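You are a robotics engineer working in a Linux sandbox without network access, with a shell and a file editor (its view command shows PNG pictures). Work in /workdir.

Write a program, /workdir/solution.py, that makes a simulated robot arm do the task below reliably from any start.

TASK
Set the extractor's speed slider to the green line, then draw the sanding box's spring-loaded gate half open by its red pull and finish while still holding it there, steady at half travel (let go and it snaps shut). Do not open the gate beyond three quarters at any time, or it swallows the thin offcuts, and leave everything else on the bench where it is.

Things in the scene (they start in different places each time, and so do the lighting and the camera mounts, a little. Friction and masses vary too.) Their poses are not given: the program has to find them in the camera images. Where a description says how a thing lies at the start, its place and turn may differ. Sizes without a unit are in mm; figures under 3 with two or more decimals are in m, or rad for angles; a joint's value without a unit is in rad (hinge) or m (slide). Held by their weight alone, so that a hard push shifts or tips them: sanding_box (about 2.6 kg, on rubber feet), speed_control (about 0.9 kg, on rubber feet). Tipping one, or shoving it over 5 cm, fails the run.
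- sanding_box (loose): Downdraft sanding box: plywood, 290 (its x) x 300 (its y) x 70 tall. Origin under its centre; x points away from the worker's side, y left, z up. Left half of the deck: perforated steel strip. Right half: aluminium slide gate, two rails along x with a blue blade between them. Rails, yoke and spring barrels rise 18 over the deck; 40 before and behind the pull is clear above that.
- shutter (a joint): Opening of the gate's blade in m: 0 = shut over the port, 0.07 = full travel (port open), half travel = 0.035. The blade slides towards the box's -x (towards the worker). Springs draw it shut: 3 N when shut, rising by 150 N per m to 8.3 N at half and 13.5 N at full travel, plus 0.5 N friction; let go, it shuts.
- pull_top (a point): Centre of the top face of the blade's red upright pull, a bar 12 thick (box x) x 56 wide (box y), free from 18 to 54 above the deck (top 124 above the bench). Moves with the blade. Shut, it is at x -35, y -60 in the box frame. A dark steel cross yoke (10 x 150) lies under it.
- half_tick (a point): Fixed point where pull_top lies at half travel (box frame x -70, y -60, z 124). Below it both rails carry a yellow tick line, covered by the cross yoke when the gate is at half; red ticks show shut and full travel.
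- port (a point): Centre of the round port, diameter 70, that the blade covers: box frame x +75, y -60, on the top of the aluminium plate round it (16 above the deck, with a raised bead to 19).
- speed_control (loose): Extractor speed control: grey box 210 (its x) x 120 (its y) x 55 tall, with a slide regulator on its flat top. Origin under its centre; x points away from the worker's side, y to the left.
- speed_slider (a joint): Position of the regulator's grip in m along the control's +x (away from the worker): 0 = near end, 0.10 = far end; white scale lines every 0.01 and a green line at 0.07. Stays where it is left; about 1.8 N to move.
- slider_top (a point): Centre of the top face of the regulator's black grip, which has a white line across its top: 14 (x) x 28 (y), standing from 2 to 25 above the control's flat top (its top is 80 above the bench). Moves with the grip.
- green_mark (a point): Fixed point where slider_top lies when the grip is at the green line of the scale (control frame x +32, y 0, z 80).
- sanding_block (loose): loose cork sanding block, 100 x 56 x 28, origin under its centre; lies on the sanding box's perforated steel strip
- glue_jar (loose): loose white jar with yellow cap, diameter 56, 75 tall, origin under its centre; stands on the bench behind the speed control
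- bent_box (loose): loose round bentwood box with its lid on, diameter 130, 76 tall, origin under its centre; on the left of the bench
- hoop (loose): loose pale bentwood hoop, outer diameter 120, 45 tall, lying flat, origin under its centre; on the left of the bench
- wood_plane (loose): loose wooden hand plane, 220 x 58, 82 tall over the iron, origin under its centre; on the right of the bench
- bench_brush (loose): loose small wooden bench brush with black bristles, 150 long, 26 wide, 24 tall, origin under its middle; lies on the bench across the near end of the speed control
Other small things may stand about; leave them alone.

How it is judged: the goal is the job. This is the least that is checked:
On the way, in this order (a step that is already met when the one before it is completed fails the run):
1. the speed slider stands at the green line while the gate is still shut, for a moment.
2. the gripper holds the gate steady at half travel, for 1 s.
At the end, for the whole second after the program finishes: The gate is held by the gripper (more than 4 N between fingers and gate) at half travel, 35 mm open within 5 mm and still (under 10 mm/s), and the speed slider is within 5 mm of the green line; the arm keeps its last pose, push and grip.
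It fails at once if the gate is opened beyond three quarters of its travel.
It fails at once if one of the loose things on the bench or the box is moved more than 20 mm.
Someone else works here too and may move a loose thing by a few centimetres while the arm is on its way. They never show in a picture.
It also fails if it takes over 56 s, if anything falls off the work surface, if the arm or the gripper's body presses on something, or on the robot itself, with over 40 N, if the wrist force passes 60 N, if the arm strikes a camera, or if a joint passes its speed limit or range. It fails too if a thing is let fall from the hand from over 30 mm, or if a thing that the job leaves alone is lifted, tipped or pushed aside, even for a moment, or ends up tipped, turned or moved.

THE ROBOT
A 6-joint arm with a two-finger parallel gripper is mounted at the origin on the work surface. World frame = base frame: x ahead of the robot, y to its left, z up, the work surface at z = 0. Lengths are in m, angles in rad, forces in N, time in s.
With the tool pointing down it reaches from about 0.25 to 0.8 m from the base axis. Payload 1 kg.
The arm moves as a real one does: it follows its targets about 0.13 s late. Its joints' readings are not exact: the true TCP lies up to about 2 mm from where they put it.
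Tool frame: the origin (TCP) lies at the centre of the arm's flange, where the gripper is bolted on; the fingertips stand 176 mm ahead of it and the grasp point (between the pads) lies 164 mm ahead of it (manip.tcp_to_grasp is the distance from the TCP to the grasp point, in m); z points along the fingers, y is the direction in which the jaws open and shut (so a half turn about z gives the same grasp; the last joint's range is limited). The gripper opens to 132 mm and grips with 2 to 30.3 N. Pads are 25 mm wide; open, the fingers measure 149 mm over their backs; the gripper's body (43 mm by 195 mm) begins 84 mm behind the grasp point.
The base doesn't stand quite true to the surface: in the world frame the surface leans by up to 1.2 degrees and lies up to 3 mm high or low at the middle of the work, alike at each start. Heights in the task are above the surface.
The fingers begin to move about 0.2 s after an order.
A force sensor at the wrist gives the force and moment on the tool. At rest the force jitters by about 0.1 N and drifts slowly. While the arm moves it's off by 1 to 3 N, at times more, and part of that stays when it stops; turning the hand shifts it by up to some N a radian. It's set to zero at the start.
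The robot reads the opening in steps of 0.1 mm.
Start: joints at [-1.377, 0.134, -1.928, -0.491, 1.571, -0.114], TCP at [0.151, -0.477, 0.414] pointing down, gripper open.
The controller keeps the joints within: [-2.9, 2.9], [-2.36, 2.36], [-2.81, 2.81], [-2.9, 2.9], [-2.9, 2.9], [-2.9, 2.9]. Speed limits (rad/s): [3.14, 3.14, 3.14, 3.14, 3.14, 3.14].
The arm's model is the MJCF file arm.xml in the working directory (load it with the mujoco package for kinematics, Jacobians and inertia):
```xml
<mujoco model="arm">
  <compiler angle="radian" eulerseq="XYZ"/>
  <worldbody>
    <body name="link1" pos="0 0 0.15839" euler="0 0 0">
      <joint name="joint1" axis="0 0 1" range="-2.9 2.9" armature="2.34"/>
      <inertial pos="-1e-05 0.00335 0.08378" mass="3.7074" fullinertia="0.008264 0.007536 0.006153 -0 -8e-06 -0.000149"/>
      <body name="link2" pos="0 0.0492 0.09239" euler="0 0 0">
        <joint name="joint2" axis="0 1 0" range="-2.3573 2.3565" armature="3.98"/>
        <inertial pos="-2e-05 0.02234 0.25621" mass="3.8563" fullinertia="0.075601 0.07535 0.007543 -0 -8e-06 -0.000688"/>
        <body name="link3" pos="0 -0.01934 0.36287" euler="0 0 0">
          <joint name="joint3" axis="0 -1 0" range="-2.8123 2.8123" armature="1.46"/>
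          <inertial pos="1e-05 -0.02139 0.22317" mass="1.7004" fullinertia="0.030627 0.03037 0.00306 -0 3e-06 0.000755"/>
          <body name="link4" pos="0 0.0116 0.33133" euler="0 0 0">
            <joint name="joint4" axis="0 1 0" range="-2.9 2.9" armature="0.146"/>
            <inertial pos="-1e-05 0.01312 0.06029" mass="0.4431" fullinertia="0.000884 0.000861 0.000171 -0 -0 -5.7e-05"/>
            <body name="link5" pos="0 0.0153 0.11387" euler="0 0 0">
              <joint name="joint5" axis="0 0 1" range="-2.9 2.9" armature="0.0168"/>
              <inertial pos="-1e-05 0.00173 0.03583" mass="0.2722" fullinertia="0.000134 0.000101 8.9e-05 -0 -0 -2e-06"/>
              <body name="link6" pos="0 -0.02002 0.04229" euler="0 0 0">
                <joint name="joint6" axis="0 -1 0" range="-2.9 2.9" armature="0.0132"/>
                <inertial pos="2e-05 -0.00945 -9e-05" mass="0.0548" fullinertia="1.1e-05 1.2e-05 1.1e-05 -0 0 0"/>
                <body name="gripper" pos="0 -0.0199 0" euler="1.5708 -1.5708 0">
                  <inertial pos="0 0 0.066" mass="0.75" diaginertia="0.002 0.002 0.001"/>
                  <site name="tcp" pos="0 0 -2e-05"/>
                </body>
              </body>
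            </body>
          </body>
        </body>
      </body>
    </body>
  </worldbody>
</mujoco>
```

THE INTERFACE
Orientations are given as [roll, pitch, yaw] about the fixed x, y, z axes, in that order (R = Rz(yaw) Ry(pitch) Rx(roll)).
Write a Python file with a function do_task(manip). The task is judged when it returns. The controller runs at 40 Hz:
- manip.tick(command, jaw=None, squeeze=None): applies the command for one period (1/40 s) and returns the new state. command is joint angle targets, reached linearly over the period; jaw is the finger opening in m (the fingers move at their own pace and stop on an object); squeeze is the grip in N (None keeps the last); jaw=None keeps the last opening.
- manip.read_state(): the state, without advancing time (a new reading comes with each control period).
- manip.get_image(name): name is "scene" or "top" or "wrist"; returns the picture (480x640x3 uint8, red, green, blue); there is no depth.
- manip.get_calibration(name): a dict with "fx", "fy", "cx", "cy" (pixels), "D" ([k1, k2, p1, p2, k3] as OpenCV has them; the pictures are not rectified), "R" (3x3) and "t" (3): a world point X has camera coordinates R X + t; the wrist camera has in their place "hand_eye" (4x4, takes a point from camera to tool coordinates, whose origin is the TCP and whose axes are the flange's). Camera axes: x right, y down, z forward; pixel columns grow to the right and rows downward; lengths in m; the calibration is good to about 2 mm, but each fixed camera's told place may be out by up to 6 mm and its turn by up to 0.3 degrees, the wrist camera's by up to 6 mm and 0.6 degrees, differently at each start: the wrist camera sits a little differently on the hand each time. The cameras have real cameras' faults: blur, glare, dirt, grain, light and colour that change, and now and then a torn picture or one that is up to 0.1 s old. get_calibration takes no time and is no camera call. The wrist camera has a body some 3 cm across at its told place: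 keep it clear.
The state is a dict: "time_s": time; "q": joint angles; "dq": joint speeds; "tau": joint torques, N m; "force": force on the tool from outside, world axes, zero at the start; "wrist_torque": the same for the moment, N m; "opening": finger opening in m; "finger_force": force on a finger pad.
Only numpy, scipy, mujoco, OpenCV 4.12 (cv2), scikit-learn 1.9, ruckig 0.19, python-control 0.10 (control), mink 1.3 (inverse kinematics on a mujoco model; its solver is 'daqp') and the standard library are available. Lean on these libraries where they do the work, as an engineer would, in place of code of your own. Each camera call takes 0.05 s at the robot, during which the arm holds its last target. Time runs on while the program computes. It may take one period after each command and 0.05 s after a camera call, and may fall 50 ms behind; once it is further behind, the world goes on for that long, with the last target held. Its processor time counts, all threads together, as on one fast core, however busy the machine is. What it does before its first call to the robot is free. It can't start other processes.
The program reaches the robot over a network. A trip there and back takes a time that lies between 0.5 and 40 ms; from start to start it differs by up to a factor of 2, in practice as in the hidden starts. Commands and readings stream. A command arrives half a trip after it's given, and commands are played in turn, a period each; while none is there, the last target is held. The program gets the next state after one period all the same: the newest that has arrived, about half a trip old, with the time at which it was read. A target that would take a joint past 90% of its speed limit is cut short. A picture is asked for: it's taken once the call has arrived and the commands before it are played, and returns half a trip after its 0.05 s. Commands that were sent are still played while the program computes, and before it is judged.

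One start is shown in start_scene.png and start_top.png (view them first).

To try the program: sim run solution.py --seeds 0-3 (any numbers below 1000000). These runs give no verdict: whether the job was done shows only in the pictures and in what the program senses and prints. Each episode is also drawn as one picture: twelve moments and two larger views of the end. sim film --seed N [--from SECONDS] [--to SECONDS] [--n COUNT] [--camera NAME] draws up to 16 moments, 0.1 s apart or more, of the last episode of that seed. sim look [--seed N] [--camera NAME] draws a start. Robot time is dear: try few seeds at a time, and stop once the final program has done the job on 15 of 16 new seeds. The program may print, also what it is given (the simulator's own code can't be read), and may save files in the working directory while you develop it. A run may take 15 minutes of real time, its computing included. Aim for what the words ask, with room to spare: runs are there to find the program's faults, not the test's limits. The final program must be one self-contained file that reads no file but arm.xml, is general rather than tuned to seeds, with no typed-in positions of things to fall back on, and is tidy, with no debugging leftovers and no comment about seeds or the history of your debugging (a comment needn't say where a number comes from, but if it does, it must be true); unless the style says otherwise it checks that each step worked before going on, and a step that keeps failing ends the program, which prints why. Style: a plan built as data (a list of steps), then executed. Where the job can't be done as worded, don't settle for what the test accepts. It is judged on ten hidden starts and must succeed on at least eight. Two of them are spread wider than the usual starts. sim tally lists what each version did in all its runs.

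View /workdir/start_scene.png

View /workdir/start_top.png

```bash
cd /workdir; ls -la; sim --help; sim run --help; sim look --help; sim film --help; nproc
```

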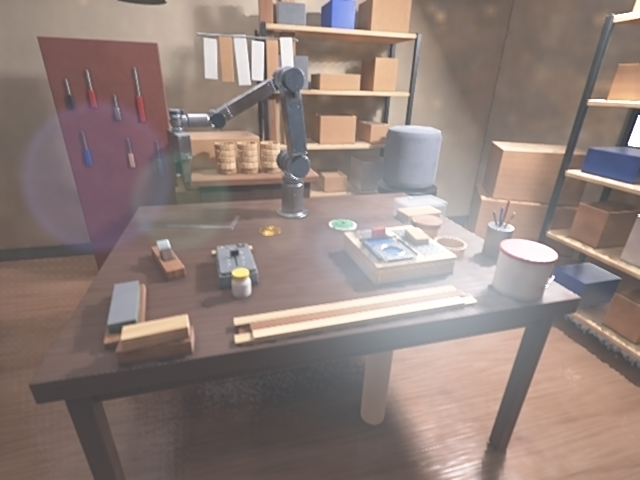

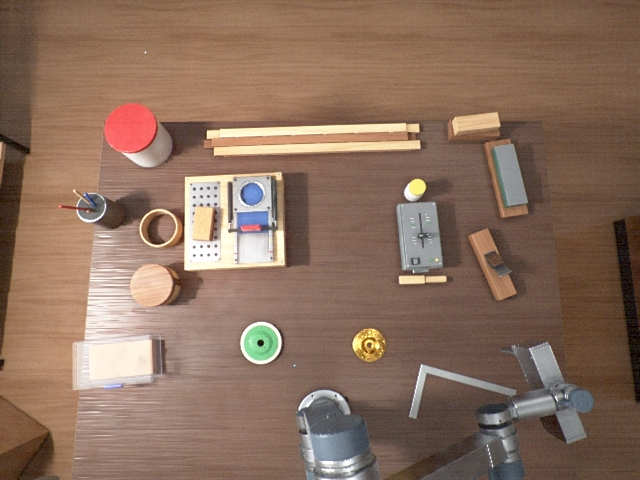

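```text
total 772
drwxr-xr-x  3 agent agent   4096 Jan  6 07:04 .
drwxr-xr-x 23 root  root    4096 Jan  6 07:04 ..
-rw-r--r--  1 agent agent   2075 Jan  1  1970 arm.xml
drwxr-xr-x  2 agent agent   4096 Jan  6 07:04 pics
-rw-r--r--  1 agent agent 305071 Jan  1  1970 start_scene.png
-rw-r--r--  1 agent agent 466481 Jan  1  1970 start_top.png
usage: sim [-h] {run,look,film,tally} ...

positional arguments:
  {run,look,film,tally}

options:
  -h, --help            show this help message and exit
usage: sim run [-h] [--seeds SEEDS] [--film] program

positional arguments:
  program

options:
  -h, --help     show this help message and exit
  --seeds SEEDS
  --film
usage: sim look [-h] [--seed SEED] [--camera CAMERA]

options:
  -h, --help       show this help message and exit
  --seed SEED
  --camera CAMERA
usage: sim film [-h] [--seed SEED] [--from START] [--to STOP] [--n N]
                [--camera CAMERA]

options:
  -h, --help       show this help message and exit
  --seed SEED
  --from START
  --to STOP
  --n N
  --camera CAMERA
4
```

```bash
cd /workdir; for s in 1 2 3 4 5 6; do sim look --seed $s --camera top; done; sim look --seed 1 --camera wrist; ls pics; sim tally
```

```text
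picture: /workdir/pics/look_1.png
picture: /workdir/pics/look_2.png
picture: /workdir/pics/look_3.png
picture: /workdir/pics/look_4.png
picture: /workdir/pics/look_5.png
picture: /workdir/pics/look_6.png
picture: /workdir/pics/look_7.png
look_1.png
look_2.png
look_3.png
look_4.png
look_5.png
look_6.png
look_7.png
no runs yet
```

```bash
cd /workdir; python3 -c "
import cv2,numpy as np
I=[cv2.imread(f'pics/look_{i}.png') for i in range(1,8)]
print([i.shape for i in I])
cv2.imwrite('m.png',np.vstack([np.hstack(I[0:3]),np.hstack(I[3:6])]))"
```

View /workdir/m.png

View /workdir/pics/look_7.png

```text
[(480, 640, 3), (480, 640, 3), (480, 640, 3), (480, 640, 3), (480, 640, 3), (480, 640, 3), (480, 640, 3)]
```

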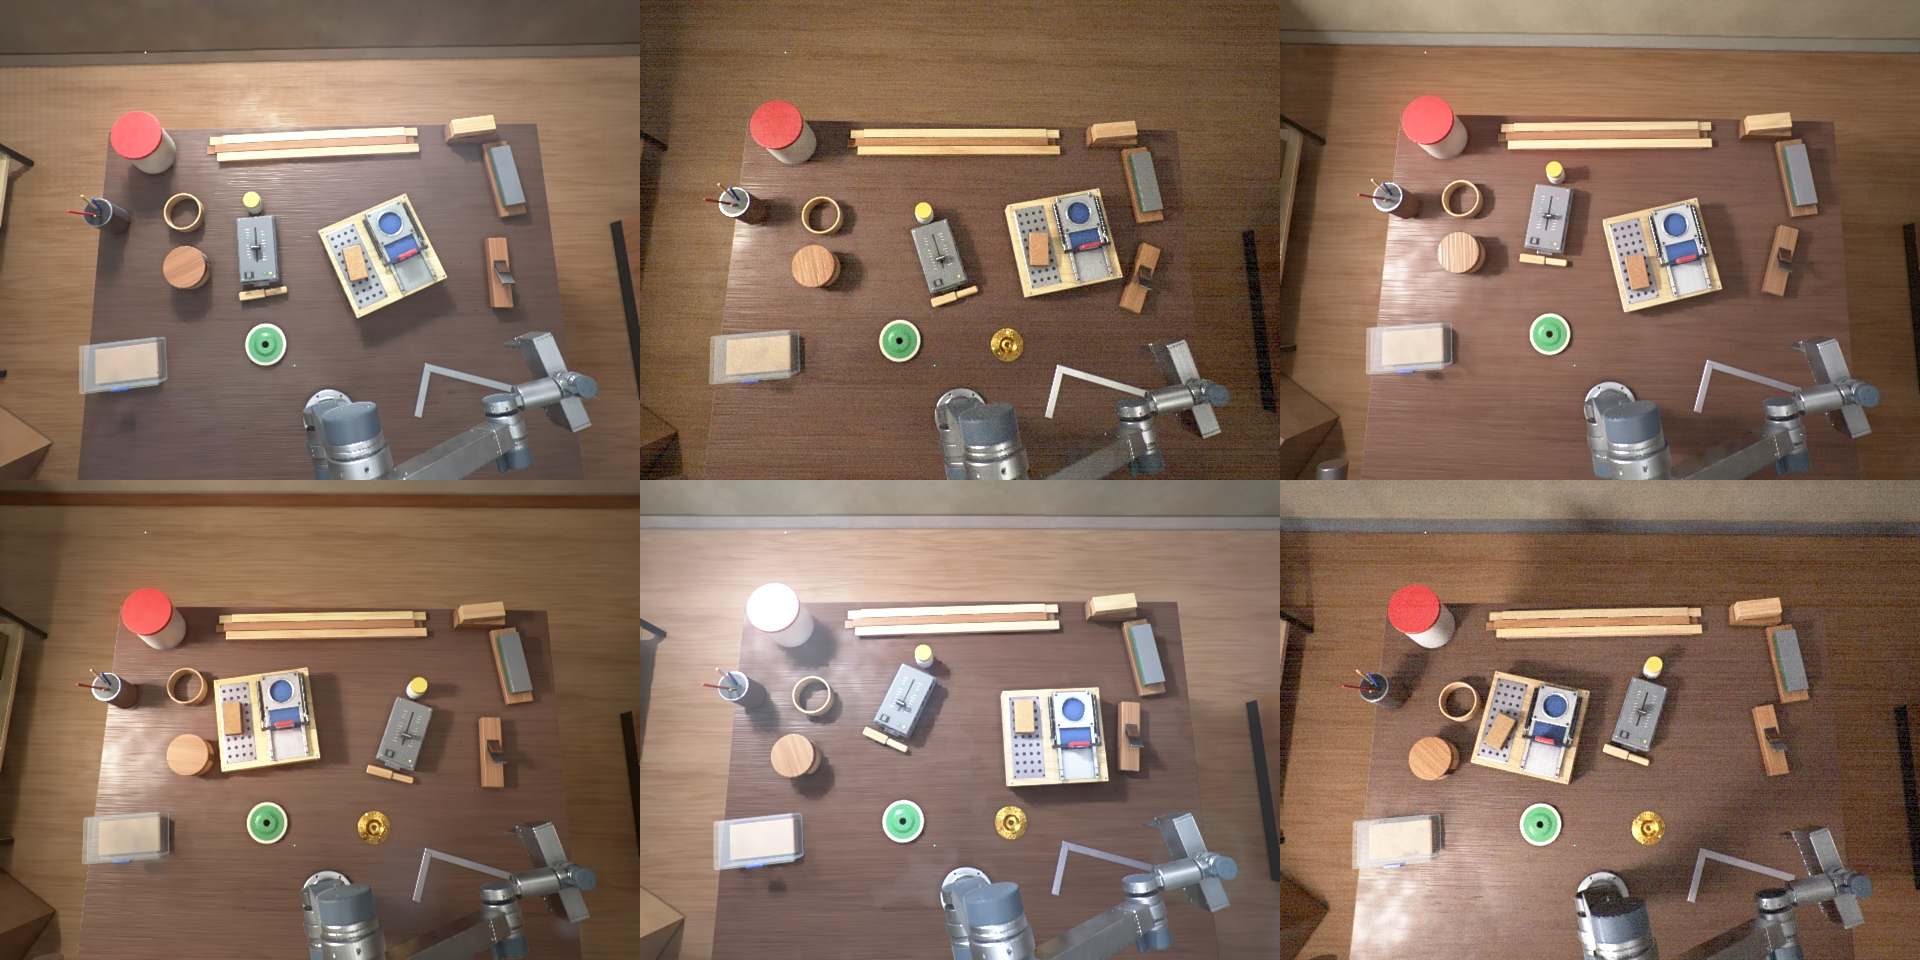

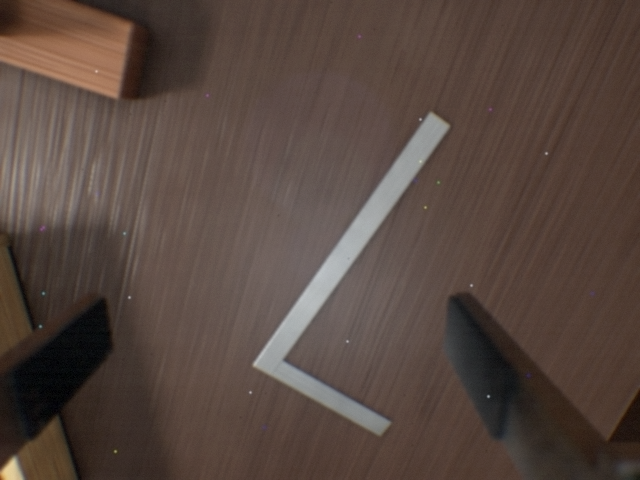

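```bash
cd /workdir; mkdir -p data; cat > probe.py <<'E'
import numpy as np, pickle, time
def do_task(manip):
    np.set_printoptions(precision=4,suppress=True)
    d={}
    for n in ['scene','top','wrist']:
        c=manip.get_calibration(n); print(n,c); d[n]=(c,manip.get_image(n))
    print(manip.read_state(), manip.tcp_to_grasp, [a for a in dir(manip) if a[0]!='_'])
    pickle.dump(d,open(f'data/probe_{int(time.time()*10)}.pkl','wb'))
E
sim run probe.py --seeds 1; ls data pics
```

```text
seed 1: ran (1.45 s)
  peaks (forces smoothed over 0.04 s; joint_speed as a share of its limit): {'wrist_N': 0.03, 'joint_speed': 0.0}
  printed:
    scene {'fx': 348.66666666666663, 'fy': 348.66666666666663, 'cx': 319.8333333333333, 'cy': 239.83333333333334, 'D': array([0., 0., 0., 0., 0.]), 'R': array([[ 0.2908,  0.9568,  0.0075],
           [ 0.3757, -0.1069, -0.9205],
           [-0.8799,  0.2705, -0.3906]]), 't': array([-0.1761, -0.1104,  1.7307])}
    top {'fx': 392.41, 'fy': 391.91, 'cx': 322.59, 'cy': 239.52, 'D': array([-0.0541,  0.0611, -0.001 , -0.0001, -0.0206]), 'R': array([[-0.0198, -0.9998, -0.0009],
           [-0.9799,  0.0196, -0.1986],
           [ 0.1986, -0.003 , -0.9801]]), 't': array([0.0294, 0.5295, 1.1691])}
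    wrist {'fx': 432.4, 'fy': 432.2, 'cx': 320.5, 'cy': 239.9, 'D': array([-0.028 ,  0.0185,  0.    ,  0.    ,  0.    ]), 'hand_eye': array([[ 0.0009, -0.9623, -0.272 ,  0.0757],
           [ 1.    ,  0.0009,  0.0002,  0.0122],
           [ 0.    , -0.272 ,  0.9623,  0.0197],
           [ 0.    ,  0.    ,  0.    ,  1.    ]])}
    {'time_s': 0.15, 'q': array([-1.3768,  0.1345, -1.9294, -0.4906,  1.5708, -0.1138]), 'dq': array([ 0.0003,  0.0014, -0.0012, -0.001 , -0.0001,  0.0004]), 'tau': array([ -0.0624, -17.7319,   9.5242,  -1.9226,  -0.002 ,   0.0008]), 'force': array([0.1108, 0.0031, 0.0098]), 'wrist_torque': array([0.0028, 0.0019, 0.0027]), 'finger_force': 0.0, 'opening': 0.13178600000000001} 0.1642 ['IKError', 'get_calibration', 'get_image', 'read_state', 'tcp_to_grasp', 'tick']
1 run
data:
probe_17992190990.pkl

pics:
look_1.png
look_2.png
look_3.png
look_4.png
look_5.png
look_6.png
look_7.png
```

```bash
cd /workdir; cat > t1.py <<'E'
import cv2,numpy as np,pickle,glob
d=pickle.load(open(glob.glob('data/probe_*')[0],'rb'))
c=d['top'][0]
K=np.array([[c['fx'],0,c['cx']],[0,c['fy'],c['cy']],[0,0,1]])
print(-c['R'].T@c['t']); s=d['scene'][0]; print(-s['R'].T@s['t'])
def ortho(im,z,res=0.0015):
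    xs=np.arange(0.85,0.25,-res); ys=np.arange(0.6,-0.6,-res)
    X,Y=np.meshgrid(xs,ys,indexing='ij')
    P=np.stack([X,Y,np.full_like(X,z)],-1).reshape(-1,3)
    uv=cv2.projectPoints(P,cv2.Rodrigues(c['R'])[0],c['t'],K,c['D'])[0].reshape(*X.shape,2).astype('f4')
    return cv2.remap(im,uv[...,0],uv[...,1],cv2.INTER_CUBIC)
I=[ortho(d['top'][1][...,::-1],0.07),ortho(cv2.imread('start_top.png'),0.07),ortho(cv2.imread('pics/look_5.png'),0.07),ortho(cv2.imread('pics/look_6.png'),0.07)]
cv2.imwrite('m.png',np.vstack([np.hstack(I[:2]),np.hstack(I[2:])]))
import mujoco
m=mujoco.MjModel.from_xml_path('arm.xml');dd=mujoco.MjData(m)
dd.qpos[:]=[-1.377, 0.134, -1.928, -0.491, 1.571, -0.114];mujoco.mj_forward(m,dd);print(dd.site_xpos,dd.site_xmat.reshape(3,3))
E
python3 t1.py
```

View /workdir/m.png

```text
[0.28721292 0.02253638 1.25100236]
[ 1.61557486 -0.31149498  0.57561301]
[[ 0.15137933 -0.47655404  0.41418097]] [[ 3.02955760e-01 -9.53004607e-01  1.64136550e-04]
 [-9.53004604e-01 -3.02955717e-01  2.40197807e-04]
 [-1.79183511e-04 -2.29192197e-04 -9.99999958e-01]]
```

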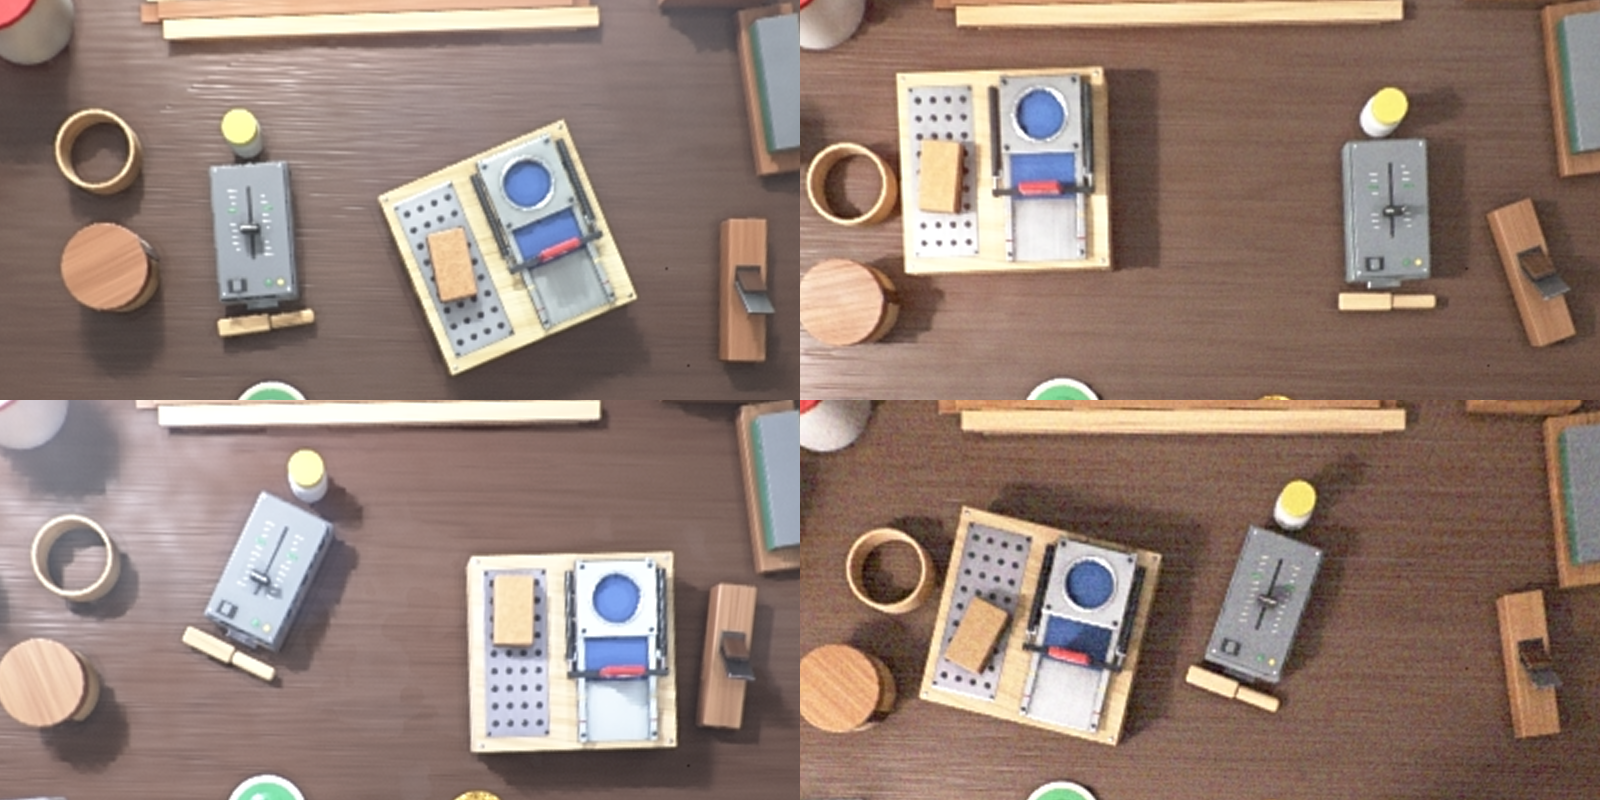

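```bash
cd /workdir; cat > armlib.py <<'E'
import cv2, mink, mujoco, numpy as np
from ruckig import InputParameter, Ruckig, Trajectory
DT=1/40
def tool_rotation(yaw):
    c,s=np.cos(yaw),np.sin(yaw)
    return np.array([[c,s,0],[s,-c,0],[0,0,-1.]])
class Arm:
    def __init__(self,manip):
        self.manip=manip
        self.model=mujoco.MjModel.from_xml_path('arm.xml')
        self.data=mujoco.MjData(self.model)
        self.config=mink.Configuration(self.model)
        self.task=mink.FrameTask('tcp','site',1.0,1.0)
        self.reach=manip.tcp_to_grasp
        self.state=manip.read_state()
        self.q=np.array(self.state['q'])
        T=self.tool(self.q)
        self.pose=np.r_[T[:3,3]+self.reach*T[:3,2],np.arctan2(T[1,0],T[0,0])]
    def tool(self,q):
        self.data.qpos[:]=q; mujoco.mj_kinematics(self.model,self.data)
        T=np.eye(4);T[:3,:3]=self.data.site_xmat[0].reshape(3,3);T[:3,3]=self.data.site_xpos[0];return T
    def solve(self,pose):
        R=tool_rotation(pose[3])
        self.task.set_target(mink.SE3.from_rotation_and_translation(mink.SO3.from_matrix(R),pose[:3]-self.reach*R[:,2]))
        self.config.update(self.q)
        for _ in range(2):
            self.config.integrate_inplace(mink.solve_ik(self.config,[self.task],1.0,'daqp',1e-9),1.0)
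        return self.config.q.copy()
    def step(self,pose=None,**k):
        if pose is not None:
            self.q=self.solve(pose); self.pose=np.array(pose)
        self.state=self.manip.tick(self.q,**k)
    def wait(self,t,**k):
        for _ in range(round(t/DT)): self.step(**k)
    def move(self,goal,speed=0.35):
        d=np.array(goal)-self.pose
        L=max(np.linalg.norm(d[:3]),abs(d[3])*0.22,1e-6)
        inp=InputParameter(1);inp.current_position=[0];inp.target_position=[L]
        inp.max_velocity=[speed];inp.max_acceleration=[1.0];inp.max_jerk=[5]
        tr=Trajectory(1);Ruckig(1).calculate(inp,tr)
        p0=self.pose.copy()
        for t in np.arange(DT,tr.duration+DT,DT):
            self.step(p0+d*tr.at_time(min(t,tr.duration))[0][0]/L)
E
cat > probe.py <<'E'
import numpy as np, pickle, time
E
cat armlib.py >> probe.py; cat >> probe.py <<'E'
def do_task(manip):
    np.set_printoptions(precision=4,suppress=True)
    a=Arm(manip); cal=manip.get_calibration('wrist'); out=[]
    def shot():
        for i in range(4):
            a.wait(0.15); T=a.tool(a.state['q']); print(round(a.state['time_s'],2),(T[:3,3]+a.reach*T[:3,2]-a.pose[:3])*1000,a.state['force'])
        im=manip.get_image('wrist'); out.append((im,a.tool(a.state['q']),a.state['opening']))
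    a.wait(0.05,jaw=0.06)
    for (x,y,th,zs) in [(0.472,-0.234,0.38,(0.25,0.19,0.14)),(0.505,0.22,0.05,(0.22,0.15,0.10))]:
        a.move([*a.pose[:2],0.25,a.pose[3]])
        for s in (-1,1):
            for z in zs:
                a.move([x,y,z,th+s*np.pi/2]); shot()
            a.move([*a.pose[:2],0.25,a.pose[3]])
    pickle.dump((cal,out),open('data/w1.pkl','wb'))
E
sim run probe.py --seeds 1; python3 -c "
import pickle,cv2,numpy as np
c,o=pickle.load(open('data/w1.pkl','rb'))
I=[x[0][...,::-1] for x in o]
cv2.imwrite('m.png',np.vstack([np.hstack(I[0:3]),np.hstack(I[3:6])]))
cv2.imwrite('m2.png',np.vstack([np.hstack(I[6:9]),np.hstack(I[9:12])]))"
```

View /workdir/m.png

View /workdir/m2.png

```text
seed 1: ran (28.54 s)
  peaks (forces smoothed over 0.04 s; joint_speed as a share of its limit): {'wrist_N': 1.15, 'joint_speed': 0.64}
  printed:
    2.1 [-1.0467 -0.1667  0.4311] [0.0884 0.0881 0.3995]
    2.25 [-0.6758 -0.4018  0.2446] [-0.0065  0.0128 -0.0855]
    2.4 [-0.4636 -0.5033  0.0978] [-0.2722 -0.0046  0.162 ]
    2.55 [-0.163  -0.1298  0.0212] [-0.1229  0.1855 -0.0842]
    3.5 [ 0.5655 -0.334   0.9209] [0.1268 0.4138 0.0301]
    3.65 [ 0.3438 -0.2266  0.5982] [ 0.0117  0.2203 -0.1265]
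    3.8 [ 0.1822 -0.0712  0.3651] [ 0.2753  0.2749 -0.0722]
    3.95 [ 0.0954 -0.0546  0.2755] [ 0.1877  0.1413 -0.0384]
    4.85 [-0.0104  0.0091  0.1296] [0.3691 0.2576 0.1355]
    5.0 [ 0.1422 -0.0713  0.272 ] [-0.0025 -0.1126  0.2207]
    5.15 [ 0.1776 -0.0508  0.3082] [0.0576 0.1262 0.3936]
    5.3 [ 0.1866 -0.0752  0.3195] [ 0.1933 -0.0187  0.1215]
    8.93 [-0.2875  0.2167 -1.1563] [-0.8395  0.6815 -0.2428]
    9.07 [-0.0404  0.0593 -0.1955] [-0.5789  0.5006 -0.0941]
    9.22 [-0.0141  0.0104 -0.0362] [-0.2408  0.6847 -0.1125]
    9.38 [-0.0041 -0.0048 -0.0194] [-0.5009  0.1078  0.0234]
    10.33 [ 0.6363 -0.3755  2.0297] [-0.3461  0.68   -0.0998]
    10.48 [ 0.4546 -0.2629  1.3063] [-0.3107  0.6998  0.3617]
    10.63 [ 0.2014 -0.1207  0.5568] [-0.2697  0.7811 -0.094 ]
    10.78 [ 0.1144 -0.0191  0.2469] [-0.2623  0.9938 -0.1027]
    11.68 [-0.0133  0.0545  0.0808] [-0.4489  0.3417 -0.1384]
    11.83 [ 0.123  -0.079   0.2431] [-0.4985  0.6101 -0.0348]
    11.98 [ 0.1863 -0.0568  0.2868] [-0.2967  0.5351 -0.2098]
    12.13 [ 0.1498 -0.1069  0.2809] [-0.6913  0.4828 -0.0724]
    16.01 [-0.2017 -0.4413  1.6386] [-0.1014 -0.3675  0.1609]
    16.16 [-0.0192 -0.3882  0.7114] [-0.029  -0.0438 -0.0928]
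    16.31 [ 0.0953 -0.379   0.3143] [-0.1374 -0.0468  0.1333]
    16.46 [ 0.0533 -0.1999  0.1313] [-0.176  -0.2065 -0.0131]
    17.43 [0.6304 0.3157 0.9154] [-0.026   0.0833  0.1455]
    17.58 [0.4379 0.2346 0.6959] [0.3134 0.0249 0.0145]
    17.73 [0.1879 0.164  0.4577] [0.05   0.0796 0.0863]
    17.88 [0.1142 0.1295 0.3736] [0.1296 0.0732 0.3231]
    18.78 [-0.1226  0.0532  0.0586] [-0.2121  0.0303  0.0492]
    18.93 [0.0464 0.1051 0.2006] [-0.0341 -0.0657  0.2846]
    19.08 [0.053  0.1088 0.2338] [ 0.0285 -0.0143  0.1933]
    19.23 [0.031  0.0906 0.1827] [ 0.1204 -0.2022 -0.2233]
    22.96 [0.7543 0.3461 3.034 ] [-0.3573  0.9783  0.465 ]
    23.11 [0.226  0.1589 1.1025] [-0.3158  0.9681  0.113 ]
    23.26 [0.0922 0.1427 0.4802] [0.0312 0.7503 0.0482]
    23.41 [0.0221 0.0958 0.2007] [-0.305   0.6342  0.2614]
    24.38 [-0.0099  0.0846  0.273 ] [-0.372   0.8328 -0.1752]
    24.53 [0.1702 0.1454 0.4034] [-0.5418  0.8395  0.128 ]
    24.68 [0.1579 0.1641 0.3864] [-0.3213  0.746   0.255 ]
    24.83 [0.1869 0.187  0.4571] [-0.4798  0.87    0.0798]
    25.73 [-0.1295  0.0657  0.0481] [0.0349 0.6171 0.1187]
    25.88 [0.0304 0.0936 0.1701] [-0.1251  0.6891  0.0535]
    26.03 [0.0705 0.0947 0.2174] [-0.3805  0.7921  0.3806]
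    26.18 [0.0449 0.1062 0.2111] [-0.0786  0.8983  0.097 ]
seed 1 drawn, picture: /workdir/pics/film_2_1.png
1 run
```

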